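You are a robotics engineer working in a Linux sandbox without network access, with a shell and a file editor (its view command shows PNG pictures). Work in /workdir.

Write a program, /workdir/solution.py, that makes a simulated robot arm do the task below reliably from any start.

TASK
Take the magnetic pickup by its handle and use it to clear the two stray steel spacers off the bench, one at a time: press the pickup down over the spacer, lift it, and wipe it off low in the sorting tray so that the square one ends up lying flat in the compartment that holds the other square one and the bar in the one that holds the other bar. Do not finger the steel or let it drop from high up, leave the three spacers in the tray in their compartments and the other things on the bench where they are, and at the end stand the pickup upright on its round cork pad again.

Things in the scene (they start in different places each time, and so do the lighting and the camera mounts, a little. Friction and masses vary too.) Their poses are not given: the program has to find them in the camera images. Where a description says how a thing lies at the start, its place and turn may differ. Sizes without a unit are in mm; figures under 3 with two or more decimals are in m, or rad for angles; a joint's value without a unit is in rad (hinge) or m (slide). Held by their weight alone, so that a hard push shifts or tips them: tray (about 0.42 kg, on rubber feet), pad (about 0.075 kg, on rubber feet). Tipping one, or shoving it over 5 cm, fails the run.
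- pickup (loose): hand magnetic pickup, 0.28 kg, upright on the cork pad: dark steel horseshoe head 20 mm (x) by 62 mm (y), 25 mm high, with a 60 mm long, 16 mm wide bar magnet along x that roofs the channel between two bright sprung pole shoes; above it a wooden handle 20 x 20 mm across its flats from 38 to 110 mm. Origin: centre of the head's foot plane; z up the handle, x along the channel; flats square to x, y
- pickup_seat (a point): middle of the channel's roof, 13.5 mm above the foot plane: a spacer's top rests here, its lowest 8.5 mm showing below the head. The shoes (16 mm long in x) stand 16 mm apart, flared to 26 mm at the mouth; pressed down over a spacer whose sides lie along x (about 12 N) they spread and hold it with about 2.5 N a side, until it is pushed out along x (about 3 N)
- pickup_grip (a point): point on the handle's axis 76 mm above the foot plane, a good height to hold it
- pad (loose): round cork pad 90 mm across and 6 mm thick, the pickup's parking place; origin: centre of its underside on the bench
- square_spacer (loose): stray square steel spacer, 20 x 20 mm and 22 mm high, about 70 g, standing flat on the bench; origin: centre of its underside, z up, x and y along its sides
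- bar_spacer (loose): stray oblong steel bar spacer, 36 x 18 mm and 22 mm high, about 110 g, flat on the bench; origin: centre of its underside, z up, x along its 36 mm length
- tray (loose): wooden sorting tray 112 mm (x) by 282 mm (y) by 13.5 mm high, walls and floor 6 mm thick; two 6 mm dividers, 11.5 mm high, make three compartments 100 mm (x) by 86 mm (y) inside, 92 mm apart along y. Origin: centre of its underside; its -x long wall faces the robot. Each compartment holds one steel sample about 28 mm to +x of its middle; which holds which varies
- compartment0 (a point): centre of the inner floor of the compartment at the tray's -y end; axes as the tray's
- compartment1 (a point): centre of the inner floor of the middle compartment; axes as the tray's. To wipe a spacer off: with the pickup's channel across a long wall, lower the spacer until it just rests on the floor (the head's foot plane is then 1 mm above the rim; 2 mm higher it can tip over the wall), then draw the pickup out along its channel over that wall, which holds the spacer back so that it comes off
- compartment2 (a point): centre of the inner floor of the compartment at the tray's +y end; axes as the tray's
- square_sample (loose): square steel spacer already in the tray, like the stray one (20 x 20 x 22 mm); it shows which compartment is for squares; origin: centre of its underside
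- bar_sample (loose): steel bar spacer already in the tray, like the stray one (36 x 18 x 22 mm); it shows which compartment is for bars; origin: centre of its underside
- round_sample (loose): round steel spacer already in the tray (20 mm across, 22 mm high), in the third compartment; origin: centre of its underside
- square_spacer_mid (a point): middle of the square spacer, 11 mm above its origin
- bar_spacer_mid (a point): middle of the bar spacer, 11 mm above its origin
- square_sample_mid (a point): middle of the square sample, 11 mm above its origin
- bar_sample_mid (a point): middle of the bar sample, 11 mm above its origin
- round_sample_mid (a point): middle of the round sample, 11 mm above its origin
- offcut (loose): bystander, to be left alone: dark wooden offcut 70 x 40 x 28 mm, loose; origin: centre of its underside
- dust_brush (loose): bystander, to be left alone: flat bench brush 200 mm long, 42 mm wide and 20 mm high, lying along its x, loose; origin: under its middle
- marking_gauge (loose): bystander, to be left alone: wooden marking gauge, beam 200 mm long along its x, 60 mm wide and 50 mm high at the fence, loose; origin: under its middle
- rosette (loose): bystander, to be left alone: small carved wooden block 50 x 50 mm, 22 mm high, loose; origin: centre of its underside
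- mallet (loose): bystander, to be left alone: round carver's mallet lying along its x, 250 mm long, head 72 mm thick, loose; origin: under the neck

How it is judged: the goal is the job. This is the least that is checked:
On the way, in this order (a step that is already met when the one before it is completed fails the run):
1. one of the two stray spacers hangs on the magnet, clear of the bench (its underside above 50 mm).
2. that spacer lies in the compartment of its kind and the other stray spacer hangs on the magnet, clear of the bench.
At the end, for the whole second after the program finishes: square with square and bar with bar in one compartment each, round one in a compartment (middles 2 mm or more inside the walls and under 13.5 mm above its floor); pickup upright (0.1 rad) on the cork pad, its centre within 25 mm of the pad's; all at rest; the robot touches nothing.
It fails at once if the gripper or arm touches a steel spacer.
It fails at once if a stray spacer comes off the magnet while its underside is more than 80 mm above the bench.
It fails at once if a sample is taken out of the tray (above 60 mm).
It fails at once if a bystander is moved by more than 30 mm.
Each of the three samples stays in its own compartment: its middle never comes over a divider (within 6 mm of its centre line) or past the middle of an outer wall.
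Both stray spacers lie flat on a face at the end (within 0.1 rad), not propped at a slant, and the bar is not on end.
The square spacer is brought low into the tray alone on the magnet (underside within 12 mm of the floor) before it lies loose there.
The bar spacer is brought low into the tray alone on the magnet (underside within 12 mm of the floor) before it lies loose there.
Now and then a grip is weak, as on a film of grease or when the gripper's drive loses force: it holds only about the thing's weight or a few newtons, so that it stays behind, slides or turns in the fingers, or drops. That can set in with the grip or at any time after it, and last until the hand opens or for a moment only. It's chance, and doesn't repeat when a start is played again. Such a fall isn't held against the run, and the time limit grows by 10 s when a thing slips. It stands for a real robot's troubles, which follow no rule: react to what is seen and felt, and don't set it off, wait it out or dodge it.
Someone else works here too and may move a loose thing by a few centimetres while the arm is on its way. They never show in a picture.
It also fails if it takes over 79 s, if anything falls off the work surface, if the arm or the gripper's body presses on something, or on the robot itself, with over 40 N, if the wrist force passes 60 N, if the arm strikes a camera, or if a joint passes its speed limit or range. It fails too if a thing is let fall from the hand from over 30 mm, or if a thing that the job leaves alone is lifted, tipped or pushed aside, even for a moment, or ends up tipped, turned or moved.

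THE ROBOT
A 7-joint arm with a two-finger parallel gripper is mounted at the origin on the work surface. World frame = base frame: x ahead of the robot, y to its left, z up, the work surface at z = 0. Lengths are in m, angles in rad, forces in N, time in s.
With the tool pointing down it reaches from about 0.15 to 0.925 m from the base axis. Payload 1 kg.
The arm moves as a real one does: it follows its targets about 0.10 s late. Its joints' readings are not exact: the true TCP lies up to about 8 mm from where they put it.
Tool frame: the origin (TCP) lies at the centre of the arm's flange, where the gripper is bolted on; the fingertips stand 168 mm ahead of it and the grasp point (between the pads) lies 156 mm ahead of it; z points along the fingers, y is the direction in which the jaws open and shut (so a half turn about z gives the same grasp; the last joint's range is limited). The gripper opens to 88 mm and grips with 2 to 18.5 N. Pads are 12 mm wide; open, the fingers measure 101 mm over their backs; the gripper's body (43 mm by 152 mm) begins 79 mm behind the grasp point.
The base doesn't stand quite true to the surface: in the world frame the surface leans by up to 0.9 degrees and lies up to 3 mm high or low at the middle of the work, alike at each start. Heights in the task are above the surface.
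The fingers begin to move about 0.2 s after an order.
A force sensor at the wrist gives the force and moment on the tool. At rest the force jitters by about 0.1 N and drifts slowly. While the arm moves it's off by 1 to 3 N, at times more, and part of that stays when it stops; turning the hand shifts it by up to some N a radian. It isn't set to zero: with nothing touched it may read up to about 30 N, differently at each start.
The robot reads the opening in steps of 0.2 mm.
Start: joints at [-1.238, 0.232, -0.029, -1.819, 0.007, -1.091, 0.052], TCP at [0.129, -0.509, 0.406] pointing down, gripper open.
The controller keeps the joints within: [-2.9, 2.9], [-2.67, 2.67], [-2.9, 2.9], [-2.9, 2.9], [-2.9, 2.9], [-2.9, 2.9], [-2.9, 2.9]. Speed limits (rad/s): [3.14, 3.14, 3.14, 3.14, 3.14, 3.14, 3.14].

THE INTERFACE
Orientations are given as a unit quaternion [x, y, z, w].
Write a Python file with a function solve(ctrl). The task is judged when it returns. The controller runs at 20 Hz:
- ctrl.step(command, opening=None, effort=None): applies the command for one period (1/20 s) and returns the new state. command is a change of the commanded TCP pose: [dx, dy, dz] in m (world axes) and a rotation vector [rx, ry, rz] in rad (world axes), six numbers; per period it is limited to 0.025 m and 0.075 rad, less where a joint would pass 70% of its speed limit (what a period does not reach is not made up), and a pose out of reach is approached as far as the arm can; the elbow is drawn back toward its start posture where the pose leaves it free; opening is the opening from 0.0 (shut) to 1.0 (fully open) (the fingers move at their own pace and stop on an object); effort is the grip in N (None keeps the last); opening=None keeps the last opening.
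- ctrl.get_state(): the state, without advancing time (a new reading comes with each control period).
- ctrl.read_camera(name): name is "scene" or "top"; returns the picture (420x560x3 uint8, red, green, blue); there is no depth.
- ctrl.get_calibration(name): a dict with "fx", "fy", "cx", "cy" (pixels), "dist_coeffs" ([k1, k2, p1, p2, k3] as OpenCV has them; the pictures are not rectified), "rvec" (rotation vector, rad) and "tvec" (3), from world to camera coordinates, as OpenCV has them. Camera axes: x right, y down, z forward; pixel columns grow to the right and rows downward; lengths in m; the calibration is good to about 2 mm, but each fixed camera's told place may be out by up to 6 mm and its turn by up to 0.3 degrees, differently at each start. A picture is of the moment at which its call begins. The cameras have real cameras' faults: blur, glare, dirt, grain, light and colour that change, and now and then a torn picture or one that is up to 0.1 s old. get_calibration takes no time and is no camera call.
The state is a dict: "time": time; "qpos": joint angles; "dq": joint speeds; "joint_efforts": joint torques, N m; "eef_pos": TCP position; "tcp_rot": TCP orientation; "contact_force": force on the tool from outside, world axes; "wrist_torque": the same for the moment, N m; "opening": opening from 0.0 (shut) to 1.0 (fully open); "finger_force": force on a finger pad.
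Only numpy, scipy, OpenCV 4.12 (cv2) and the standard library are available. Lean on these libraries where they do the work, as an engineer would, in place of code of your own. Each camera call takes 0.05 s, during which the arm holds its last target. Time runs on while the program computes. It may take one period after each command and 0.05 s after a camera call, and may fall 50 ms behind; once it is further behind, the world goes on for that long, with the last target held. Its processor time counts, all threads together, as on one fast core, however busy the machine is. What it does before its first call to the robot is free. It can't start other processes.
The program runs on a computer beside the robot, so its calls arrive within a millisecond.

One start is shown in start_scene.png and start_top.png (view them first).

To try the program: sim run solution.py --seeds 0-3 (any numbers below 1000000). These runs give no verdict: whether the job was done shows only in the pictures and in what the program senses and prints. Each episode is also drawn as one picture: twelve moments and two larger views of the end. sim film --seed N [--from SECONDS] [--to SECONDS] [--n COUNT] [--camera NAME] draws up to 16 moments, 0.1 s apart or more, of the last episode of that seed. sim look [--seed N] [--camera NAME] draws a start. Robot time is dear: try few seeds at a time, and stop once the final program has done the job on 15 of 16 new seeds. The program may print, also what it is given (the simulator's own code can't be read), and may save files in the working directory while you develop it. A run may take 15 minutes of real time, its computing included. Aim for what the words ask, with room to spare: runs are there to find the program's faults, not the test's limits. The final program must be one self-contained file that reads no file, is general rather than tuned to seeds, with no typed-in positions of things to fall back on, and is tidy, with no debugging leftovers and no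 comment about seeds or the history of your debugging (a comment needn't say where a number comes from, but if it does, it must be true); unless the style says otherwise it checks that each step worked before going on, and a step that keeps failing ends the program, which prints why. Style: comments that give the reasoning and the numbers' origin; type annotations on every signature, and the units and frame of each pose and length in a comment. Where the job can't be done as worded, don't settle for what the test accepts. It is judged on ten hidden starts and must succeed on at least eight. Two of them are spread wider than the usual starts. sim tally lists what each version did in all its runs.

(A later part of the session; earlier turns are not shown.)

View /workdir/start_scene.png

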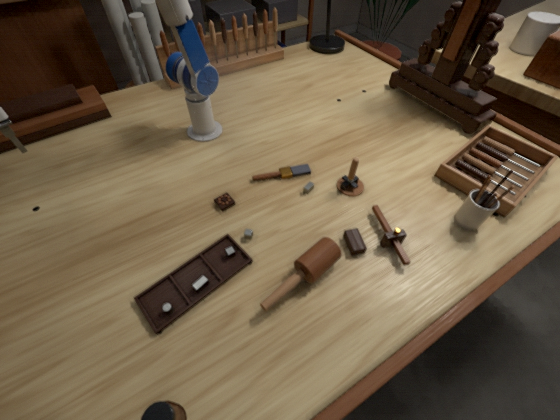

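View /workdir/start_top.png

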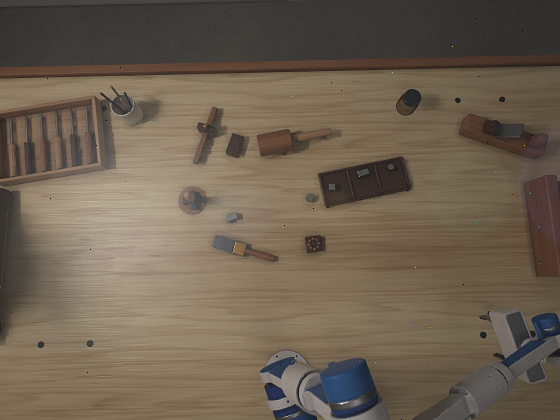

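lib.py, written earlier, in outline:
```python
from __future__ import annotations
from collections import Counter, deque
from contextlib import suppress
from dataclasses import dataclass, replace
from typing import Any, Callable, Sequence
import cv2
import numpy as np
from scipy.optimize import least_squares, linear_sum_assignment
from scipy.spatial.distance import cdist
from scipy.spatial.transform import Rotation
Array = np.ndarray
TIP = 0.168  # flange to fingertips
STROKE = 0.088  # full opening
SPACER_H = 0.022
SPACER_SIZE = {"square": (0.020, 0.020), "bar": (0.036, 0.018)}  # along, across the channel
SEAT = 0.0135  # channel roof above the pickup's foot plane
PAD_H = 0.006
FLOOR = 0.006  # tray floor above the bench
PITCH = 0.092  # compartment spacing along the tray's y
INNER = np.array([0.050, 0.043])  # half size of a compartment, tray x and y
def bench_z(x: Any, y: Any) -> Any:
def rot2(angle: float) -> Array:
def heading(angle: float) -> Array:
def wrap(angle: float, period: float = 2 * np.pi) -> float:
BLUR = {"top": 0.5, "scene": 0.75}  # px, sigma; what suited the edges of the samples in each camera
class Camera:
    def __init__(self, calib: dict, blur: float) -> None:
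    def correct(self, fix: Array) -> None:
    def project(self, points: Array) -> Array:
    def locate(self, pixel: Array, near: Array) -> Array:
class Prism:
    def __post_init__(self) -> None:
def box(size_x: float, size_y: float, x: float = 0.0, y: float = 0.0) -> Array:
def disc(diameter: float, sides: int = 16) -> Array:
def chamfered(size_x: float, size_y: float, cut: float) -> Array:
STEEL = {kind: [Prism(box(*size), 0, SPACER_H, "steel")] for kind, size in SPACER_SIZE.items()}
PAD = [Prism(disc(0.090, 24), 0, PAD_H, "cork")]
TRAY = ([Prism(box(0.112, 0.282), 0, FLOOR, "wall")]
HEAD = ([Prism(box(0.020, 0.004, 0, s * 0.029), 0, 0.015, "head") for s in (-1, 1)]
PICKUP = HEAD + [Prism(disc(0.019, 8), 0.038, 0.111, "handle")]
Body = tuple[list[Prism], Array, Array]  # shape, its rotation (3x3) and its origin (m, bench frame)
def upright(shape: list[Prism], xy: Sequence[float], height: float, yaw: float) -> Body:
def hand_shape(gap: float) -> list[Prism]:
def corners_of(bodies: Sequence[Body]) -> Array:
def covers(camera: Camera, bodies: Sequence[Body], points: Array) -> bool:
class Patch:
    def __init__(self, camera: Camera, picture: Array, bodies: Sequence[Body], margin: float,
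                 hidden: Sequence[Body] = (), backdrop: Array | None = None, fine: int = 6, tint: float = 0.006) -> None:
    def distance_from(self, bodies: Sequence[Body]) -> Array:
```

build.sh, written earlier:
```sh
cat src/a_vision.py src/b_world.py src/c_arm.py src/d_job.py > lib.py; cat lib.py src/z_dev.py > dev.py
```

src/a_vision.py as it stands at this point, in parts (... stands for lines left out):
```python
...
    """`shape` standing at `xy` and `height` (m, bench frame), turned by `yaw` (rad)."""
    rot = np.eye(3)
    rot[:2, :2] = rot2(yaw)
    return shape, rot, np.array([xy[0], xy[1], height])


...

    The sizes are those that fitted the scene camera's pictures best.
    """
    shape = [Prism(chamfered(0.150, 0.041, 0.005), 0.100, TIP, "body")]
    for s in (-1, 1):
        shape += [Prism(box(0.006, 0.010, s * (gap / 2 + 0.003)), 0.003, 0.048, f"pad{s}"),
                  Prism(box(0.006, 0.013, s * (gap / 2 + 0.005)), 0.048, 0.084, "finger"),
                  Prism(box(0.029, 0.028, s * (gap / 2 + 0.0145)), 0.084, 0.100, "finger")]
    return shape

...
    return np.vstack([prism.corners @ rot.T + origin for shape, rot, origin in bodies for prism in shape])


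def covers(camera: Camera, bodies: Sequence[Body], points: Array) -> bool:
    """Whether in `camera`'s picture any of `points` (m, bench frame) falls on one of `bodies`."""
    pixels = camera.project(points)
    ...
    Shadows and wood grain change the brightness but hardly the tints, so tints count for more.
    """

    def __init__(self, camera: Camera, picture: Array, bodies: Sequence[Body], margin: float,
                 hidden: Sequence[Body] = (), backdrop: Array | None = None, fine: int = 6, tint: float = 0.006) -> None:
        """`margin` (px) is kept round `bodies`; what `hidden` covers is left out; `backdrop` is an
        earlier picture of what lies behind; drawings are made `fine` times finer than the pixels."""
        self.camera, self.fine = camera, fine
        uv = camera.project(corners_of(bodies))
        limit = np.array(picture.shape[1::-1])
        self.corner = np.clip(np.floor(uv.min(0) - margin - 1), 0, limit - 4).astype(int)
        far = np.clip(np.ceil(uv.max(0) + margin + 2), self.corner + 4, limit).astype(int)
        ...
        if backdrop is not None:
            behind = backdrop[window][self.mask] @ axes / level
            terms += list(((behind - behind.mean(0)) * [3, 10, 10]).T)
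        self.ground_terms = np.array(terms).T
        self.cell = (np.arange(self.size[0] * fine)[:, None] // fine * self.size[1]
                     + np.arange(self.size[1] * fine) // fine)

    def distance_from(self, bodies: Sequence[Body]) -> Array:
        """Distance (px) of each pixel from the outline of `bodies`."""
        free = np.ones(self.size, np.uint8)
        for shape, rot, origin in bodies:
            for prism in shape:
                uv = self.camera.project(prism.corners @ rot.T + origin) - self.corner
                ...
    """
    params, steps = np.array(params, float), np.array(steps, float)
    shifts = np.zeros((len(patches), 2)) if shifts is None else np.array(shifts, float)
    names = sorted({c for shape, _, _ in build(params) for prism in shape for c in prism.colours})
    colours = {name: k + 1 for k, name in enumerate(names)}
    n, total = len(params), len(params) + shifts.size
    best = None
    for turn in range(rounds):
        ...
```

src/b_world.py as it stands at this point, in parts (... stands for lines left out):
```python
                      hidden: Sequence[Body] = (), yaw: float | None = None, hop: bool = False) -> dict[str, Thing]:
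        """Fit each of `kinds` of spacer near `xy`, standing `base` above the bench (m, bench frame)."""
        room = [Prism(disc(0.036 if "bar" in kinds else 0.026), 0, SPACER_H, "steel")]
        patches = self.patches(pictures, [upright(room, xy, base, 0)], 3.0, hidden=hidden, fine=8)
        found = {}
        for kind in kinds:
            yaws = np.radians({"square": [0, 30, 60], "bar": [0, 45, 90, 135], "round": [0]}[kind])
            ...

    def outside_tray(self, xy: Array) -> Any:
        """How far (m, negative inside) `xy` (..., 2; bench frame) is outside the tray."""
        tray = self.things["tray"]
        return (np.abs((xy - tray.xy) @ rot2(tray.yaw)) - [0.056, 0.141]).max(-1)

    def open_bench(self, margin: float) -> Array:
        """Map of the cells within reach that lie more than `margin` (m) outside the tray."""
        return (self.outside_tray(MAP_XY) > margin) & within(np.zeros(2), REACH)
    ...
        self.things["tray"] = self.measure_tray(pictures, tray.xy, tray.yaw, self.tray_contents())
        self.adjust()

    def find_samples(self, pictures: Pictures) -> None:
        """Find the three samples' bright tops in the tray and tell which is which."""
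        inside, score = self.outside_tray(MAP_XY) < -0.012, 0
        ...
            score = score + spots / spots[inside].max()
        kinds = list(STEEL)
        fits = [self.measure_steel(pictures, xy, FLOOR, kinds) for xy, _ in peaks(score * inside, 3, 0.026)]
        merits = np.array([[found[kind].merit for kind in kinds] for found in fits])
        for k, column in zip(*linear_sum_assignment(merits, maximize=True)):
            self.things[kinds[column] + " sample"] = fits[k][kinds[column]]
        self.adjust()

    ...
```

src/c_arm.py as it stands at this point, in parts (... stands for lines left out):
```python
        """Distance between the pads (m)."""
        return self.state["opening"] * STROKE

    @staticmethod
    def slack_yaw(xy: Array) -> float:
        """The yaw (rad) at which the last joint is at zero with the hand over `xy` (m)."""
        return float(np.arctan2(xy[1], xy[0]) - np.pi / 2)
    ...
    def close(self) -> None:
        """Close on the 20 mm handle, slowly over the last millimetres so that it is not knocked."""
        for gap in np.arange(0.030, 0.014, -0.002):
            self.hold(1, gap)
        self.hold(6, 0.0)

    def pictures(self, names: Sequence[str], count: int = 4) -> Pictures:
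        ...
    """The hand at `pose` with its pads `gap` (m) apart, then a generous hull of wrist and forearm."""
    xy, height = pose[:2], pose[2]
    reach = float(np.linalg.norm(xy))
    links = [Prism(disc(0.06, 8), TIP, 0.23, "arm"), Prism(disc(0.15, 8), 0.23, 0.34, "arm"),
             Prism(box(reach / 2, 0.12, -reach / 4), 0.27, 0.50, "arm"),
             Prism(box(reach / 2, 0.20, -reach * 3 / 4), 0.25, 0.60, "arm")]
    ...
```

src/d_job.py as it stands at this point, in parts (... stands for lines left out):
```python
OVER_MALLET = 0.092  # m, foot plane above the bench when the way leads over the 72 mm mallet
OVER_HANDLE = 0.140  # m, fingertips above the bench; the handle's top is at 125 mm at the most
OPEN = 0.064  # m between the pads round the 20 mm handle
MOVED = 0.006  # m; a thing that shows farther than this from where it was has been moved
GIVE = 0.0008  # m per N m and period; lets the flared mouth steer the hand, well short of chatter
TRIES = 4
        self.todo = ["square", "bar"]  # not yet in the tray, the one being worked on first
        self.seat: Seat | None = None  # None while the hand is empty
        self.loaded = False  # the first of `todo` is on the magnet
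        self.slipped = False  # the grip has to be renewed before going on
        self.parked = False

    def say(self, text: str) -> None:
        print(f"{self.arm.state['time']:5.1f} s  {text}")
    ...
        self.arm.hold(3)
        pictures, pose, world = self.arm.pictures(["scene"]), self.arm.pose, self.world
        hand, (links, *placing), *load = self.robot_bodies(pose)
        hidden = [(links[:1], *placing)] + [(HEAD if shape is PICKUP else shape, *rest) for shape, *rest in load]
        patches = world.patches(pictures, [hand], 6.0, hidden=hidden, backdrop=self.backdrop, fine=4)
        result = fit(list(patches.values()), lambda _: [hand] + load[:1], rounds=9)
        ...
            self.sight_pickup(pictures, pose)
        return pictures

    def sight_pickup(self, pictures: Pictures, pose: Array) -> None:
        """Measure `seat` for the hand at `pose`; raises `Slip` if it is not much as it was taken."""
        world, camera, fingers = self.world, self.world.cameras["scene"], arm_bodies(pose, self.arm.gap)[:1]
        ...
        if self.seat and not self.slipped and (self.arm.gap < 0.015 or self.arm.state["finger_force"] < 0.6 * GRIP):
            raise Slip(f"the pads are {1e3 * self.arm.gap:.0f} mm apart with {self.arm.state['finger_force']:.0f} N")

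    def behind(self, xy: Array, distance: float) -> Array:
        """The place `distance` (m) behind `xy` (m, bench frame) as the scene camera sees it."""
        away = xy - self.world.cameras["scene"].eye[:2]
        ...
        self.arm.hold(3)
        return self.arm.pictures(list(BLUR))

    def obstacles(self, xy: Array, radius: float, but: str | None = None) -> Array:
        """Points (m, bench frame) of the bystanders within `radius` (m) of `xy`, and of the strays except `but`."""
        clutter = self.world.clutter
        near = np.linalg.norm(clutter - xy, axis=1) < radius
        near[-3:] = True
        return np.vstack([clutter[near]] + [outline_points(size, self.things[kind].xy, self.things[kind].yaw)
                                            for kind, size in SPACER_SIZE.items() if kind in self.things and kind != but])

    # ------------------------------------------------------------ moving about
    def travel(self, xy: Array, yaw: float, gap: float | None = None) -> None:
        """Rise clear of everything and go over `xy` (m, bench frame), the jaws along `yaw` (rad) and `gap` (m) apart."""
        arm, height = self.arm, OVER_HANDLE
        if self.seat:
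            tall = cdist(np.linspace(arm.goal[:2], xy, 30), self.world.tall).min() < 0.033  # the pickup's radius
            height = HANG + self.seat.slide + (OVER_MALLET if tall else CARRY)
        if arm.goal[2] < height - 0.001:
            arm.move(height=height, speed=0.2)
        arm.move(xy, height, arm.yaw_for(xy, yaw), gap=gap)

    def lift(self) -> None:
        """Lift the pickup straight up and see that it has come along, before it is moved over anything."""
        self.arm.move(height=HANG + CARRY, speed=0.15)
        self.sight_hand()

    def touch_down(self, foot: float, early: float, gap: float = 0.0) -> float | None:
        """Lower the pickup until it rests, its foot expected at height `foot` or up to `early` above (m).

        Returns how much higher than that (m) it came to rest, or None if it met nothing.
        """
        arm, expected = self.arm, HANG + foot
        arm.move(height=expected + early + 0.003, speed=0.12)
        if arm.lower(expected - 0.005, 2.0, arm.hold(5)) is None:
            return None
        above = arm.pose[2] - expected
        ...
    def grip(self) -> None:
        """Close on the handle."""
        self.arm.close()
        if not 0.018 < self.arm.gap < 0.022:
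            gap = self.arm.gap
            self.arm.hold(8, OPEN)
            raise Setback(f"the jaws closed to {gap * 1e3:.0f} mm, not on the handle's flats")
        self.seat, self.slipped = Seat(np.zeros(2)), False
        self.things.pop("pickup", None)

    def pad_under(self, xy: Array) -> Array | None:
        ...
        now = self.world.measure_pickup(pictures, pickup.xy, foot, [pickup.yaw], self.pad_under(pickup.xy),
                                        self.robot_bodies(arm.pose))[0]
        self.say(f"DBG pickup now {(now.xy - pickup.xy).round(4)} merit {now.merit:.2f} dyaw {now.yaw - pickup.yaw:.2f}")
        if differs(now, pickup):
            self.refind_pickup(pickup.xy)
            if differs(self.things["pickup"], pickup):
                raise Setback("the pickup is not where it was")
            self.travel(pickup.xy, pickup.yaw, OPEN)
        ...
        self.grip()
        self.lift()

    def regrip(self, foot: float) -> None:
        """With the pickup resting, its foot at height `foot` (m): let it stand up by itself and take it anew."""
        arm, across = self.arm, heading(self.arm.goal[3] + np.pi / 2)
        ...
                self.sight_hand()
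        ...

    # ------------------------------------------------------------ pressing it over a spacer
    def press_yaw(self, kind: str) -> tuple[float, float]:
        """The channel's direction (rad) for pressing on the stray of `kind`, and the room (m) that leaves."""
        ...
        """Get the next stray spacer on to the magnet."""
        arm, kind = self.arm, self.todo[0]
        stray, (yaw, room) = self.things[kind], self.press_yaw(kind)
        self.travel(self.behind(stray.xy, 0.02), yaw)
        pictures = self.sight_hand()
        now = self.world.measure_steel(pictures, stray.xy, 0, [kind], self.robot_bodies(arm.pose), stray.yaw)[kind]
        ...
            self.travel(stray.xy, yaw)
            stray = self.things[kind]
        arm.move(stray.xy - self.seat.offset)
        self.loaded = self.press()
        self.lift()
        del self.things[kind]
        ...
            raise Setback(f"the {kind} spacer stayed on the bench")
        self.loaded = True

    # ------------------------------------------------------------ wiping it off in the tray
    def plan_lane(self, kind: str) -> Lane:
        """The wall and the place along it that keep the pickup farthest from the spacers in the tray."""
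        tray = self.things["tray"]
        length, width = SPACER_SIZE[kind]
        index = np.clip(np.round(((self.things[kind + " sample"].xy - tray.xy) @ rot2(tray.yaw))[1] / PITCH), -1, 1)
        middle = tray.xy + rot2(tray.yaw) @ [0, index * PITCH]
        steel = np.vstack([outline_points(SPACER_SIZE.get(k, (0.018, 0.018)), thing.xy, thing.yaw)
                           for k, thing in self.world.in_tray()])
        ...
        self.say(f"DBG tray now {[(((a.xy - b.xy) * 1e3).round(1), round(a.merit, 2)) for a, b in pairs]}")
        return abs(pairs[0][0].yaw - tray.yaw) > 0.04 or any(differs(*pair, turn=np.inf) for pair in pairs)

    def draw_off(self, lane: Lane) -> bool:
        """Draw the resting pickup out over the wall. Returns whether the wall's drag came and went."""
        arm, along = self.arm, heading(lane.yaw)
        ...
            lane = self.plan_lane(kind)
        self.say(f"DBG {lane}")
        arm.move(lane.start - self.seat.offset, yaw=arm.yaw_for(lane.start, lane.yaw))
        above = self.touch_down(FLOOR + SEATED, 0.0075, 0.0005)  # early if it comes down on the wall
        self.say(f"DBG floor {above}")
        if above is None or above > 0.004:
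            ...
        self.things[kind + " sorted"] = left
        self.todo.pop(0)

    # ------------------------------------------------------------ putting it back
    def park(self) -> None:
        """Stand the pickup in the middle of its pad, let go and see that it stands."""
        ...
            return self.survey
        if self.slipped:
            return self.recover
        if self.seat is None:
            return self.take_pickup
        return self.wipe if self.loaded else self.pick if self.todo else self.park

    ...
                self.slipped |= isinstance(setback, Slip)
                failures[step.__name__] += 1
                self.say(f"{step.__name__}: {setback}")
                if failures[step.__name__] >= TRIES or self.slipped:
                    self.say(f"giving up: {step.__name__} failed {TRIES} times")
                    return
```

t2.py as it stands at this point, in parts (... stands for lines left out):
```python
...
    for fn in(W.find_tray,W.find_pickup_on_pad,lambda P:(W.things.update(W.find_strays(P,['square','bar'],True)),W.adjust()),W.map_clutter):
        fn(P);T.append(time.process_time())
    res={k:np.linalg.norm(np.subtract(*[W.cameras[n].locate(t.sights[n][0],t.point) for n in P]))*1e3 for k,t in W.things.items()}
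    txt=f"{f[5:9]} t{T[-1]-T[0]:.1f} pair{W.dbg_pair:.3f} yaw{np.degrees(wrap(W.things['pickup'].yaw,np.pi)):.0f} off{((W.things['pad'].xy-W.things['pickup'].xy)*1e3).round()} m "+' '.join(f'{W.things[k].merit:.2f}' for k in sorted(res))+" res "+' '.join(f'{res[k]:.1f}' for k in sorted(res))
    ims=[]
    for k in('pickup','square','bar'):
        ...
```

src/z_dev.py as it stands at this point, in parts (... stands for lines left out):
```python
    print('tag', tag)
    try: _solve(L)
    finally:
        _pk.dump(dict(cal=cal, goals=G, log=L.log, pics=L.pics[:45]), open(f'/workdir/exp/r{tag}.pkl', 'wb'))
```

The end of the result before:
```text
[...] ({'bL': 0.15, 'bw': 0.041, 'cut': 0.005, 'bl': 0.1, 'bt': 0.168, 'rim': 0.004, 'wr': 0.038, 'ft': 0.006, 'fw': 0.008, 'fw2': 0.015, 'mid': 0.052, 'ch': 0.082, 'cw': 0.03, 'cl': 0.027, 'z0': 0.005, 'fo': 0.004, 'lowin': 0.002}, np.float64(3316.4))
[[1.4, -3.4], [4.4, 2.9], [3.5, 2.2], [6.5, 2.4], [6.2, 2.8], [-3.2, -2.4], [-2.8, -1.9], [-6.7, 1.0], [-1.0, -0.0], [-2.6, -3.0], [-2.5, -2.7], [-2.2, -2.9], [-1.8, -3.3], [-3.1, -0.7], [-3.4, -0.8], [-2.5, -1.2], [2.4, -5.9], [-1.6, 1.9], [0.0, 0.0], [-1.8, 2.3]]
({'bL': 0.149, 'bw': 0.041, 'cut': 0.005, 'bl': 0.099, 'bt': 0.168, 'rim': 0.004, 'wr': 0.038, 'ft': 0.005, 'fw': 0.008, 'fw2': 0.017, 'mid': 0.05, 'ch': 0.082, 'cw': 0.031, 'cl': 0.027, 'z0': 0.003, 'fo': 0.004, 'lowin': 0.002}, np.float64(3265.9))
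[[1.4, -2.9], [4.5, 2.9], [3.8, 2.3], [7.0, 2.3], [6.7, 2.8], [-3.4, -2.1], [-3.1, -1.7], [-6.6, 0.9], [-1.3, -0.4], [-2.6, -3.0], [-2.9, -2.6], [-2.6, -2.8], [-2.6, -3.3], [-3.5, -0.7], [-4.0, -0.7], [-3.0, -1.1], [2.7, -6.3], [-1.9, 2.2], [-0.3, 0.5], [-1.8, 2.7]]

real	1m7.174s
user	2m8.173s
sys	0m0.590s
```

```bash
cd /workdir; python3 - <<'E'
def sub(s,a,b,new):
    i=s.index(a);j=s.index(b,i);return s[:i]+new+s[j:]
def rep(s,a,b):
    assert a in s,a;return s.replace(a,b)
s=open('src/a_vision.py').read()
s=sub(s,"    shape = [Prism(chamfered(0.150","    return shape",'''    shape = [Prism(chamfered(0.149, 0.041, 0.005), 0.0965, 0.1655, "body"),
             Prism(chamfered(0.141, 0.033, 0.0025), 0.1655, 0.1656, "lid"),
             Prism(disc(0.038, 12), 0.1656, 0.215, "wrist", 0.168)]
    for s in (-1, 1):
        shape += [Prism(box(0.005, 0.009, s * (gap / 2 + 0.0025)), 0.0005, 0.0475, f"pad{s}"),
                  Prism(box(0.005, 0.016, s * (gap / 2 + 0.0065)), 0.0475, 0.0795, "finger"),
                  Prism(box(0.027, 0.030, s * (gap / 2 + 0.0155)), 0.0795, 0.0965, "finger")]
''')
s=sub(s,"    def __init__(self, camera: Camera, picture","        self.camera, self.fine",'''    def __init__(self, camera: Camera, picture: Array, bodies: Sequence[Body], margin: float,
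                 hidden: Sequence[Body] = (), scenery: Sequence[Body] = (), backdrop: Array | None = None,
                 fine: int = 6, tint: float = 0.006) -> None:
        """`margin` (px) is kept round `bodies`, and what `hidden` covers is left out. What lies behind is
        plain, or `scenery`, or as in the earlier picture `backdrop`. Drawings are made `fine` times finer
        than the pixels. The tints are trusted to the share `tint` of the brightness."""
''')
s=sub(s,"        self.ground_terms = np.array(terms).T","\n    def distance_from",'''        self.cell = (np.arange(self.size[0] * fine)[:, None] // fine * self.size[1]
                     + np.arange(self.size[1] * fine) // fine)
        if scenery:
            cover = self.draw(scenery, np.zeros(2), palette(scenery))[self.mask][:, 1:]
            terms += list(cover.T[cover.sum(0) > 1])
        self.ground_terms = np.array(terms).T
''')
s=rep(s,'''    names = sorted({c for shape, _, _ in build(params) for prism in shape for c in prism.colours})
    colours = {name: k + 1 for k, name in enumerate(names)}
''','''    colours = palette(build(params))
''')
s=rep(s,"def covers(",'''def palette(bodies: Sequence[Body]) -> dict[str, int]:
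    """A number from 1 up for each face colour of `bodies`."""
    names = sorted({name for shape, _, _ in bodies for prism in shape for name in prism.colours})
    return {name: k + 1 for k, name in enumerate(names)}


def covers(''')
open('src/a_vision.py','w').write(s)

s=open('src/b_world.py').read()
s=rep(s,'''        patches = self.patches(pictures, [upright(room, xy, base, 0)], 3.0, hidden=hidden, fine=8)
''','''        tray = self.things["tray"]
        scenery = [upright(TRAY, tray.xy, 0, tray.yaw)] if self.outside_tray(xy) < 0.03 else []
        patches = self.patches(pictures, [upright(room, xy, base, 0)], 3.0, hidden=hidden, scenery=scenery, fine=8)
''')
s=sub(s,"    def find_samples","        merits = np.array([[found[kind].merit for kind in kinds] for found in fits])",'''    def bright_tops(self, pictures: Pictures, count: int, known: Sequence[Thing]) -> list[Array]:
        """Places (m, bench frame) of the `count` brightest spacer-sized spots in the tray, apart from `known`."""
        inside, score = self.outside_tray(MAP_XY) < -0.012, 0
        for thing in known:
            inside &= ~within(thing.xy, 0.022)
        for name, picture in pictures.items():
            shade = np.log(rectify(self.cameras[name], picture, FLOOR + SPACER_H)[..., 1:].mean(2) + 8)
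            spots = cv2.GaussianBlur(shade, (0, 0), 0.004 / CELL) - np.median(ring_means(shade, 0.024, 0.003), 0)
            score = score + spots / np.abs(spots[inside]).max()
        return [xy for xy, _ in peaks(score * inside, count, 0.026)]

    def find_samples(self, pictures: Pictures) -> None:
        """Find the three samples in the tray and tell which is which."""
        kinds, brought = list(STEEL), [thing for name, thing in self.things.items() if name.endswith("sorted")]
        fits = [self.measure_steel(pictures, xy, FLOOR, kinds) for xy in self.bright_tops(pictures, 3, brought)]
''')
s=rep(s,"        for k, column in zip(*linear_sum_assignment(merits, maximize=True)):\n            self.things[kinds[column] + ","        self.dbg_samples = merits\n        for k, column in zip(*linear_sum_assignment(merits, maximize=True)):\n            self.things[kinds[column] + ")
open('src/b_world.py','w').write(s)

s=open('src/c_arm.py').read()
s=rep(s,'links = [Prism(disc(0.06, 8), TIP, 0.23, "arm")','links = [Prism(disc(0.07, 8), 0.195, 0.23, "arm")')
s=rep(s,'''    @staticmethod
    def slack_yaw''','''    @property
    def weak(self) -> bool:
        """Whether the pads press with much less than the force asked for."""
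        return self.state["finger_force"] < 0.6 * GRIP

    @staticmethod
    def slack_yaw''')
s=rep(s,'''            self.hold(1, gap)
        self.hold(6, 0.0)''','''            self.hold(1, gap, firm=False)
        self.hold(6, 0.0, firm=False)''')
open('src/c_arm.py','w').write(s)

s=open('src/d_job.py').read()
s=rep(s,"        self.slipped = False  #","        self.pressed = False  # a press has been made whose outcome has not been looked at yet\n        self.slipped = False  #")
s=rep(s,"hidden = [(links[:1], *placing)]","hidden = [(links[:2], *placing)]")
s=sub(s,"    def sight_pickup","    def behind",'''    def measure_seat(self, pictures: Pictures, pose: Array, guess: Seat, swing: bool) -> tuple[Seat, float]:
        """The seat near `guess` in the hand at `pose`, and the fit's merit. The tilt is fitted only if `swing`."""
        hand = arm_bodies(pose, self.arm.gap)[:1]

        def build(p: Array) -> list[Body]:
            return self.load_bodies(PICKUP, pose, replace(guess, tilt=guess.tilt + p.sum())) + hand

        patches = self.world.patches(pictures, self.load_bodies(HEAD, pose, guess), 5.0, backdrop=self.backdrop)
        result = fit(list(patches.values()), build, [0.0] * swing, [0.05] * swing, rounds=8)
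        foot = held_body(HEAD, pose, guess)[2]
        head = self.world.sighted(patches, result, foot[:2], foot[2], pose[3])
        return Seat(head.xy - pose[:2], guess.tilt + float(result.params.sum()), guess.slide), head.merit

    def sight_pickup(self, pictures: Pictures, pose: Array) -> None:
        """Measure `seat` for the hand at `pose`; raises `Slip` if it is not much as it was taken."""
        self.seat, merit = self.measure_seat(pictures, pose, Seat(np.zeros(2)), swing=False)
        self.say(f"DBG seat {(self.seat.offset @ rot2(pose[3]) * 1e3).round(1)} merit {merit:.2f}")
        if merit > 0.7 and np.linalg.norm(self.seat.offset) < 0.006:
            return
        # It has moved, or is hard to see. Try all the ways it can slide along the pads and swing between them.
        across, lever = heading(pose[3] + np.pi / 2), HANG + 0.012  # m, from the foot to the middle of the pads
        seats = [Seat(across * (lever + slide) * np.sin(tilt), tilt, (lever + slide) * np.cos(tilt) - lever)
                 for slide in np.arange(-0.024, 0.07, 0.008) for tilt in np.arange(-0.45, 0.46, 0.15)]
        patch = Patch(self.world.cameras["scene"], pictures["scene"], [held_body(HEAD, pose, s) for s in seats], 3.0,
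                      hidden=arm_bodies(pose, self.arm.gap)[:1], backdrop=self.backdrop, fine=3)

        def cost(seat: Seat) -> float:
            return fit([patch], lambda _: self.load_bodies(PICKUP, pose, seat), rounds=1).cost

        moved, _ = self.measure_seat(pictures, pose, min(seats, key=cost), swing=True)
        gain = (cost(self.seat) - cost(moved)) / (patch.blank_cost() - cost(moved))
        self.say(f"DBG wide {moved} gain {gain:.2f}")
        if gain > 0.2 or np.linalg.norm(self.seat.offset) > 0.008:
            self.seat = replace(moved, offset=across * (moved.offset @ across))
            raise Slip(f"the pickup has slid {1e3 * moved.slide:.0f} mm and swung {np.degrees(moved.tilt):.0f} degrees")

    def check_grip(self) -> None:
        """Raises `Slip` as soon as the fingers lose the handle, or their force while it is in the air."""
        arm = self.arm
        if self.seat and not self.slipped and (arm.gap < LOST or (arm.weak and arm.goal[2] > HANG + 0.035)):
            raise Slip(f"the pads are {1e3 * arm.gap:.0f} mm apart and press with {arm.state['finger_force']:.0f} N")

''')
s=rep(s,"MOVED = 0.006","LOST = 0.015  # m; with the pads nearer than this the handle is not between them\nMOVED = 0.006")
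s=sub(s,"    def obstacles","    # ------------------------------------------------------------ moving",'''    def obstacles(self, xy: Array, radius: float, but: str | None = None) -> Array:
        """Points (m, bench frame) of the bystanders within `radius` (m) of `xy`, and of the strays except `but`."""
        clutter = self.world.clutter
        near = np.linalg.norm(clutter - xy, axis=1) < radius
        near[-3:] = True  # the robot's own foot
        return np.vstack([clutter[near]] + [outline_points(size, self.things[kind].xy, self.things[kind].yaw)
                                            for kind, size in SPACER_SIZE.items() if kind in self.things and kind != but])

    def bare_round(self, places: Array, but: str | None = None) -> Array:
        """How far (m) the bench is bare round each of `places` (m, bench frame), the stray `but` not counted."""
        points = self.obstacles(places.mean(0), 0.3, but)
        return np.min([cdist(places, points).min(1), self.world.outside_tray(places),
                       np.linalg.norm(places - self.things["pad"].xy, axis=1) - 0.045], 0)

    def hover_place(self, kind: str) -> Array:
        """A place (m, bench frame) near the stray of `kind` at which the scene camera sees that, and the
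        carried pickup's dark head against bare bench."""
        xy, eye = self.things[kind].xy, self.world.cameras["scene"].eye
        away = self.behind(xy, 1.0) - xy
        places = xy + np.array([rot2(turn) @ away * distance for turn in np.radians([0, -35, 35, -70, 70])
                                for distance in (0.025, 0.045, 0.07)])
        ground = eye[:2] + (places - eye[:2]) * eye[2] / (eye[2] - CARRY - 0.015)
        score = np.minimum(self.bare_round(ground, kind), 0.045) - 0.3 * np.linalg.norm(places - xy, axis=1)
        return places[score.argmax()]

''')
s=rep(s,'''        if not 0.018 < self.arm.gap < 0.022:
            gap = self.arm.gap
            self.arm.hold(8, OPEN)
            raise Setback(f"the jaws closed to {gap * 1e3:.0f} mm, not on the handle's flats")
''','''        gap, force = self.arm.gap, self.arm.state["finger_force"]
        if not 0.018 < gap < 0.022 or self.arm.weak:
            self.arm.hold(8, OPEN)
            raise Setback(f"no good grip on the handle's flats: {gap * 1e3:.0f} mm, {force:.0f} N")
''')
s=rep(s,'''        if differs(now, pickup):
            self.refind_pickup(pickup.xy)
''','''        if not pickup.sights and now.merit > 0.6:  # just put down, and so far known only from the hand
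            self.things["pickup"] = now
        elif differs(now, pickup):
            self.refind_pickup(pickup.xy)
''')
s=sub(s,"    def regrip(","    # ------------------------------------------------------------ pressing",'''    def let_go(self, gap: float) -> None:
        """Open the jaws to `gap` (m) round the resting pickup, and note where it stands."""
        arm, across = self.arm, heading(self.arm.goal[3] + np.pi / 2)
        xy = arm.goal[:2] + across * (self.seat.offset @ across)
        self.things["pickup"] = Thing(xy, self.foot_height(xy) + 0.019, arm.goal[3], {}, 1.0)
        self.seat, self.slipped = None, False
        arm.hold(8, gap, firm=False)

    def regrip(self) -> None:
        """Let the resting pickup stand up by itself, take it anew and raise it a hair."""
        self.let_go(0.036)
        self.arm.move(self.things["pickup"].xy, speed=0.1)
        self.grip()
        self.arm.move(height=self.arm.pose[2] + 0.0005)

    def recover(self) -> None:
        """After a slip, stand the pickup down on the nearest bare bench, so that it can be taken anew."""
        arm = self.arm
        arm.hold(2)
        if arm.gap > LOST:
            with suppress(Slip):
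                self.sight_hand()
        xy = arm.goal[:2] + self.seat.offset
        if arm.gap > LOST and arm.goal[2] - HANG - self.seat.slide > self.foot_height(xy) + 0.006:  # in the air
            places = MAP_XY[::4, ::4].reshape(-1, 2)
            places = places[(np.linalg.norm(places - xy, axis=1) < 0.16) & (np.linalg.norm(places, axis=1) > 0.3)]
            score = np.minimum(self.bare_round(places), 0.05) - 0.1 * np.linalg.norm(places - xy, axis=1)
            pad = self.things["pad"].xy
            place = pad if np.linalg.norm(xy - pad) < 0.03 else places[score.argmax()]
            if np.linalg.norm(place - xy) > 0.01:
                self.travel(place - self.seat.offset, arm.goal[3])
            self.touch_down(self.foot_height(place) + self.seat.slide, 0.012, late=0.025)
            if abs(self.seat.tilt) > 0.15:  # so far over that it might fall: bring the hand above its foot
                arm.lower(arm.pose[2] - 0.005, 5.0, arm.hold(3))
                arm.move(arm.goal[:2] + self.seat.offset, speed=0.025)
                self.seat = Seat(np.zeros(2))
        lost = arm.gap < LOST
        self.let_go(OPEN)
        if lost:
            self.refind_pickup(xy)

''')
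s=rep(s,"early: float, gap: float = 0.0) -> float | None:","early: float, late: float = 0.005, gap: float = 0.0) -> float | None:")
s=rep(s,'''        """Lower the pickup until it rests, its foot expected at height `foot` or up to `early` above (m).
''','''        """Lower the pickup until it rests, and leave it `gap` above that. Its foot is expected at height
        `foot`, or up to `early` above or `late` below (all m).
''')
s=rep(s,"expected - 0.005, 2.0","expected - late, 2.0").replace("0.0075, 0.0005)","0.0075, gap=0.0005)")
s=rep(s,"self.travel(self.behind(stray.xy, 0.02), yaw)","self.travel(self.hover_place(kind), yaw)")
s=sub(s,"        self.loaded = self.press()","    # ------------------------------------------------------------ wiping",'''        self.pressed = True
        self.loaded = self.press()
        if self.loaded and arm.weak:
            self.regrip()
        self.lift()

    def check_pick(self) -> None:
        """See whether the spacer has left the bench."""
        kind = self.todo[0]
        xy = self.things[kind].xy
        self.loaded = not self.refind_stray(kind, xy, 0.03, self.things["tray"].xy if self.loaded else xy)
        self.pressed = False
        if not self.loaded:
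            raise Setback(f"the {kind} spacer stayed on the bench")
        del self.things[kind]

''')
s=sub(s,"    def draw_off","    # ------------------------------------------------------------ putting",'''    def draw_off(self, lane: Lane) -> None:
        """Draw the resting pickup out over the wall."""
        arm, along = self.arm, heading(lane.yaw)
        zero, start = arm.hold(3), arm.goal
        # Slowly and evenly, so that the trim keeps the roof down on the spacer, which then cannot tip.
        for way in np.arange(0, lane.stroke, 0.018 * PERIOD):
            arm.step(start + np.r_[way * along, 0, 0])
            if -(arm.wrench - zero)[:2] @ along > 12.0:  # shoes and roof take up to 8 N: it has caught on something
                break
        arm.hold(3)

    def wipe(self) -> None:
        """Wipe the spacer off the magnet in the compartment of its kind."""
        arm, world, kind = self.arm, self.world, self.todo[0]
        tray, lane = self.things["tray"], self.plan_lane(kind)
        # Hover at the wall that faces the robot: from there the hand hides little of the tray, and
        # the dark head shows against the light bench.
        along = ((lane.start - tray.xy) @ rot2(tray.yaw))[1]
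        self.travel(tray.xy + rot2(tray.yaw) @ [-0.060, along], lane.yaw)
        pictures = self.sight_hand()
        tilt = self.measure_seat(pictures, arm.pose, self.seat, swing=True)[0].tilt
        if self.tray_differs(pictures):
            world.find_tray(self.look_from_aside(tray.xy, 0.17, tray.xy))
            lane = self.plan_lane(kind)
            self.travel(lane.start, lane.yaw)
        else:
            lane = self.plan_lane(kind)
        self.say(f"DBG {lane} tilt {np.degrees(tilt):.1f}")
        arm.move(lane.start - self.seat.offset, yaw=arm.yaw_for(lane.start, lane.yaw))
        above = self.touch_down(FLOOR + SEATED, 0.0075, gap=0.0005)  # early if it comes down on the wall
        self.say(f"DBG floor {above}")
        self.lane = lane
        if above is not None and above < 0.004:
            if abs(tilt) > 0.045 or arm.weak:  # so tilted, a leg 30 mm out would use up its 1 mm over the rim
                self.lane = None
                self.regrip()
                self.lane = lane
            self.draw_off(lane)
            self.loaded = False
        self.lift()

    def check_wipe(self) -> None:
        """See whether the spacer lies in its compartment, and if not where it is."""
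        world, kind, lane = self.world, self.todo[0], self.lane
        then = self.things[self.todo[1] if self.todo[1:] else "pad"].xy
        left = world.measure_steel(self.look_from_aside(lane.rest, 0.025, then), lane.rest, FLOOR, [kind], yaw=lane.yaw)[kind]
        self.say(f"DBG left {(left.xy - lane.rest).round(4)} merit {left.merit:.2f} dyaw {left.yaw - lane.yaw:.3f}")
        if left.merit < 0.45 or np.linalg.norm(left.xy - lane.rest) > 0.008:
            tray = self.things["tray"]
            pictures = self.look_from_aside(tray.xy, 0.17, tray.xy)
            self.things["tray"] = world.measure_tray(pictures, tray.xy, tray.yaw, world.tray_contents())
            spot = world.bright_tops(pictures, 1, [thing for _, thing in world.in_tray()])[0]
            left = world.measure_steel(pictures, spot, FLOOR, [kind], hop=True)[kind]
            self.say(f"DBG left2 {(left.xy - lane.rest).round(4)} merit {left.merit:.2f}")
        self.lane = None
        if left.merit < 0.45 or self.compartment(left.xy) != self.compartment(lane.rest):
            self.loaded = not self.refind_stray(kind, lane.rest, 0.08, lane.rest)
            raise Setback(f"the {kind} spacer is not in its compartment")
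        self.things[kind + " sorted"], self.loaded = left, False
        self.todo.pop(0)

''')
s=rep(s,"        self.parked = False\n","        self.lane: Lane | None = None  # of a wipe whose outcome has not been looked at yet\n        self.parked = False\n")
s=rep(s,'''        index = np.clip(np.round(((self.things[kind + " sample"].xy - tray.xy) @ rot2(tray.yaw))[1] / PITCH), -1, 1)
''','''        index = self.compartment(self.things[kind + " sample"].xy)
''')
s=rep(s,"    def plan_lane(",'''    def compartment(self, xy: Array) -> int:
        """Which compartment (-1, 0 or 1 along the tray's y) `xy` (m, bench frame) is in."""
        tray = self.things["tray"]
        return int(np.clip(np.round(((xy - tray.xy) @ rot2(tray.yaw))[1] / PITCH), -1, 1))

    def plan_lane(''')
s=rep(s,'''        if self.seat is None:
            return self.take_pickup''','''        if self.pressed:
            return self.check_pick
        if self.lane:
            return self.check_wipe
        if self.seat is None:
            return self.take_pickup''')
s=rep(s,">= TRIES or self.slipped:",">= TRIES:")
s=rep(s,"        self.seat, self.slipped = Seat(np.zeros(2)), False\n","        self.seat = Seat(np.zeros(2))\n")
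open('src/d_job.py','w').write(s)
s=open('t2.py').read()
s=rep(s,'''    txt=f"{f[5:9]} t''','''    m=W.dbg_samples;from itertools import permutations
    sc=sorted(sum(m[i,p[i]] for i in range(3)) for p in permutations(range(3)))
    txt=f"{f[5:9]} smp{sc[-1]-sc[-2]:.2f} t''')
open('t2.py','w').write(s)
E
sh build.sh; python3 t2.py | cut -c1-150; cat > t14.py <<'E'
import pickle,glob
from lib import *
D=pickle.load(open('exp/W.pkl','rb'));M=[]
for W,P in D[:30]:
    t=W.things['tray']
    for k in(-1,0,1):
      for kind,x in(('square',-.04),('bar',-.032)):
        xy=t.xy+rot2(t.yaw)@[x,k*PITCH+.015]
        if min(np.linalg.norm(xy-s.xy) for _,s in W.in_tray())>.033:
            r=W.measure_steel(P,xy,FLOOR,[kind],yaw=t.yaw)[kind];M.append(r.merit)
print('empty',np.percentile(M,[50,90,100]))
for tag,tt,xy,kind in(('30987',29.9,(.517,-.2267),'square'),('30484',26,(.5012,-.345),'square'),('30484',44,(.5227,-.183),'bar')):
    d=pickle.load(open(f'exp/r{tag}.pkl','rb'));W=World({n:Camera(d['cal'][n],BLUR[n]) for n in BLUR});f=lambda P:{k:v.astype(np.float32) for k,v in P.items()}
    W.find_tray(f(d['pics'][0][1]));P=f(min(d['pics'],key=lambda p:abs(p[0]['time']-tt))[1])
    spot=W.bright_tops(P,2,[t for _,t in W.in_tray()]);print(spot,[W.measure_steel(P,s,FLOOR,[kind],hop=True)[kind].merit for s in spot])
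E
python3 t14.py
```

```text
['bar', 'bar sample', 'pad', 'pickup', 'round sample', 'square', 'square sample', 'tray']
c0_8 smp0.22 t3.7 pair0.028 yaw2 off[-3.  3.] m 0.74 0.88 0.82 0.82 0.76 0.75 0.81 0.83 res 0.7 0.1 0.2 0.2 0.2 0.3 1.0 0.9
c1_8 smp0.33 t3.2 pair0.043 yaw3 off[0. 5.] m 0.76 0.92 0.81 0.81 0.84 0.79 0.90 0.85 res 1.7 0.2 0.5 0.5 0.4 0.8 0.7 0.5
c2_8 smp0.25 t3.3 pair0.040 yaw-27 off[ 2. -2.] m 0.66 0.90 0.78 0.78 0.76 0.71 0.79 0.86 res 1.3 0.3 0.6 0.5 0.6 0.8 0.4 0.9
c3_8 smp0.26 t3.2 pair0.056 yaw-39 off[-1. -7.] m 0.85 0.89 0.78 0.78 0.77 0.76 0.84 0.83 res 0.7 1.3 0.1 0.0 0.4 0.4 0.6 0.3
l100 smp0.13 t3.4 pair0.055 yaw-15 off[-2.  3.] m 0.72 0.73 0.66 0.66 0.56 0.79 0.62 0.68 res 0.5 1.3 0.7 0.5 0.7 0.8 1.1 0.2
l101 smp0.25 t3.3 pair0.058 yaw16 off[-4.  3.] m 0.71 0.90 0.80 0.80 0.81 0.76 0.80 0.89 res 0.9 0.1 0.2 0.1 0.6 1.6 0.8 0.7
l102 smp0.25 t3.6 pair0.049 yaw-12 off[-4.  2.] m 0.84 0.82 0.83 0.83 0.78 0.76 0.87 0.88 res 1.4 2.0 0.7 0.5 1.2 1.5 0.1 1.9
l103 smp0.28 t3.4 pair0.026 yaw22 off[1. 0.] m 0.77 0.83 0.73 0.73 0.83 0.57 0.80 0.81 res 1.4 1.2 1.3 1.3 1.4 4.1 0.5 1.8
l104 smp0.31 t3.5 pair0.038 yaw4 off[-1. -3.] m 0.76 0.90 0.77 0.77 0.79 0.69 0.86 0.82 res 0.6 1.1 0.8 0.4 0.4 3.2 1.7 0.9
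l105 smp0.18 t3.3 pair0.039 yaw19 off[-1.  1.] m 0.77 0.88 0.81 0.81 0.72 0.77 0.78 0.77 res 1.1 0.6 0.4 0.4 0.8 0.7 0.6 0.8
l106 smp0.26 t3.4 pair0.033 yaw-35 off[2. 5.] m 0.72 0.91 0.80 0.80 0.80 0.78 0.84 0.86 res 0.3 0.5 0.4 0.5 0.4 1.4 0.5 0.1
l107 smp0.26 t3.4 pair0.037 yaw-22 off[ 6. -4.] m 0.77 0.85 0.79 0.79 0.85 0.79 0.81 0.80 res 1.2 0.4 0.6 0.4 0.6 0.6 1.1 1.5
l108 smp0.27 t2.8 pair0.042 yaw56 off[-4. -1.] m 0.84 0.90 0.75 0.75 0.84 0.76 0.85 0.90 res 0.6 0.5 0.1 0.1 0.5 0.5 0.2 1.1
l109 smp0.25 t3.3 pair0.048 yaw3 off[-1. -7.] m 0.74 0.90 0.81 0.81 0.80 0.74 0.86 0.78 res 1.4 0.4 0.6 0.6 0.4 1.5 0.1 1.1
l110 smp0.30 t3.4 pair0.045 yaw-17 off[5. 1.] m 0.69 0.91 0.84 0.84 0.81 0.75 0.84 0.82 res 2.6 1.0 0.1 0.1 0.9 2.1 0.1 0.9
l111 smp0.31 t3.0 pair0.038 yaw18 off[2. 4.] m 0.67 0.89 0.79 0.79 0.79 0.72 0.83 0.81 res 1.5 0.7 0.3 0.3 0.3 0.8 0.3 0.8
l112 smp0.19 t2.8 pair0.028 yaw-66 off[-0. -3.] m 0.77 0.87 0.77 0.77 0.73 0.65 0.74 0.82 res 1.5 0.5 0.6 0.6 0.4 1.9 1.0 0.6
l113 smp0.26 t3.3 pair0.043 yaw10 off[ 7. -4.] m 0.84 0.90 0.82 0.82 0.77 0.72 0.84 0.74 res 0.9 1.0 0.3 0.2 0.2 0.4 0.9 2.3
l114 smp0.28 t3.4 pair0.041 yaw1 off[-5.  0.] m 0.82 0.89 0.74 0.74 0.81 0.74 0.82 0.83 res 0.3 0.8 0.5 0.3 0.4 1.0 0.4 0.6
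l115 smp0.22 t3.3 pair0.026 yaw-25 off[ 4. -0.] m 0.74 0.85 0.73 0.73 0.72 0.70 0.80 0.75 res 0.6 0.8 0.1 0.1 0.8 0.4 1.0 1.3
l116 smp0.23 t3.0 pair0.051 yaw-24 off[ 3. -0.] m 0.76 0.89 0.75 0.75 0.80 0.78 0.84 0.86 res 0.6 1.4 0.3 0.2 0.6 0.3 0.5 0.3
l117 smp0.08 t5.0 pair0.017 yaw18 off[5. 3.] m 0.55 0.54 0.42 0.42 0.54 0.44 0.45 0.52 res 12.9 5.5 0.9 0.8 6.3 4.5 3.0 4.8
l118 smp0.29 t3.3 pair0.037 yaw25 off[ 1. -3.] m 0.67 0.90 0.81 0.81 0.80 0.66 0.86 0.88 res 1.0 0.3 0.1 0.2 0.9 0.8 0.3 0.4
l119 smp0.26 t4.8 pair0.050 yaw32 off[ 2. -5.] m 0.75 0.88 0.68 0.68 0.83 0.82 0.84 0.82 res 0.5 0.7 0.3 0.2 0.4 0.4 0.5 0.2
l120 smp0.16 t3.2 pair0.056 yaw-1 off[-4. -0.] m 0.58 0.84 0.62 0.62 0.67 0.69 0.78 0.70 res 3.3 1.5 0.8 0.6 0.9 0.9 0.2 0.8
l121 smp0.22 t3.1 pair0.039 yaw15 off[4. 4.] m 0.75 0.84 0.79 0.79 0.68 0.67 0.80 0.80 res 0.9 0.8 0.4 0.4 0.5 0.6 0.9 0.7
l122 smp0.27 t3.5 pair0.057 yaw11 off[-4. -7.] m 0.82 0.89 0.73 0.73 0.78 0.79 0.87 0.82 res 0.6 0.1 0.1 0.2 0.2 1.1 0.3 0.3
l123 smp0.15 t3.5 pair0.087 yaw89 off[0. 3.] m 0.79 0.84 0.70 0.70 0.71 0.74 0.71 0.75 res 1.0 0.5 0.3 0.3 0.9 1.7 1.1 0.6
l124 smp0.23 t3.2 pair0.056 yaw-27 off[-0.  1.] m 0.66 0.92 0.82 0.82 0.82 0.72 0.86 0.81 res 1.6 0.9 0.3 0.3 0.7 0.8 0.7 0.9
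l125 smp0.22 t3.2 pair0.047 yaw20 off[3. 5.] m 0.80 0.92 0.78 0.78 0.83 0.82 0.84 0.88 res 1.0 0.4 0.2 0.3 0.3 0.8 1.0 0.2
l126 smp0.30 t3.6 pair0.048 yaw-31 off[-1.  4.] m 0.76 0.80 0.81 0.81 0.79 0.74 0.74 0.88 res 1.1 1.0 0.3 0.3 0.5 2.0 0.3 1.3
l127 smp0.28 t3.2 pair0.056 yaw-24 off[2. 5.] m 0.80 0.89 0.77 0.77 0.82 0.79 0.88 0.87 res 0.3 0.3 0.2 0.1 0.8 0.4 0.5 0.8
l128 smp0.15 t3.2 pair0.035 yaw-13 off[-1.  1.] m 0.62 0.74 0.74 0.74 0.58 0.60 0.62 0.74 res 1.7 0.7 0.7 0.6 0.5 2.3 0.9 0.6
l129 smp0.21 t3.0 pair0.038 yaw37 off[-4.  1.] m 0.78 0.85 0.80 0.80 0.72 0.73 0.78 0.82 res 2.0 1.4 0.7 0.6 0.4 0.6 1.1 1.0
l130 smp0.24 t3.3 pair0.054 yaw21 off[-4.  6.] m 0.73 0.88 0.77 0.77 0.79 0.76 0.86 0.84 res 0.2 0.4 0.1 0.2 0.5 0.8 0.6 0.2
l131 smp0.27 t3.6 pair0.041 yaw16 off[ 0. -6.] m 0.70 0.92 0.80 0.80 0.80 0.78 0.82 0.68 res 0.9 1.0 0.4 0.2 0.3 1.1 1.3 2.7
l132 smp0.26 t3.0 pair0.042 yaw38 off[-6.  3.] m 0.78 0.90 0.75 0.75 0.84 0.76 0.85 0.87 res 1.0 0.6 0.3 0.3 0.2 1.0 0.6 0.4
l133 smp0.27 t3.1 pair0.042 yaw-85 off[3. 0.] m 0.82 0.86 0.76 0.76 0.77 0.71 0.84 0.81 res 0.8 1.2 0.7 0.6 0.3 1.2 1.1 0.5
l134 smp0.15 t4.8 pair0.045 yaw-7 off[2. 3.] m 0.55 0.73 0.53 0.53 0.58 0.54 0.61 0.65 res 1.6 1.9 0.4 0.3 1.5 1.1 0.2 1.3
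l135 smp0.29 t2.9 pair0.068 yaw-26 off[-4. -2.] m 0.84 0.90 0.76 0.76 0.80 0.77 0.83 0.78 res 0.8 0.8 0.3 0.3 0.2 0.6 0.7 0.8
l136 smp0.31 t3.1 pair0.051 yaw-27 off[ 4. -4.] m 0.76 0.87 0.81 0.81 0.81 0.77 0.90 0.82 res 0.5 0.9 0.8 0.6 0.1 0.9 1.4 0.1
l137 smp0.28 t3.3 pair0.032 yaw25 off[ 6. -2.] m 0.78 0.72 0.83 0.83 0.79 0.78 0.87 0.84 res 0.5 0.5 0.5 0.4 0.8 1.0 0.4 0.1
l138 smp0.21 t3.4 pair0.026 yaw-18 off[ 4. -2.] m 0.77 0.85 0.73 0.73 0.70 0.67 0.78 0.75 res 0.8 0.6 0.1 0.1 1.3 0.9 0.2 0.9
l139 smp0.18 t3.4 pair0.039 yaw-30 off[-5. -4.] m 0.70 0.78 0.75 0.75 0.66 0.68 0.71 0.76 res 2.8 0.8 1.2 1.1 1.7 1.7 0.9 1.1
[1.18921531 1.33953317 0.70151786 0.14014838]
empty [0.0693375  0.13900394 0.42605616]
[array([ 0.5225, -0.22  ]), array([ 0.5525, -0.2975])] [0.8273059983018003, 0.2570080405503271]
[array([ 0.5075, -0.3375]), array([ 0.545 , -0.1625])] [0.9034674490498267, 0.024757775180515917]
[array([ 0.525, -0.175]), array([ 0.5075, -0.3375])] [0.9281435423181685, 0.5919049102918905]
```

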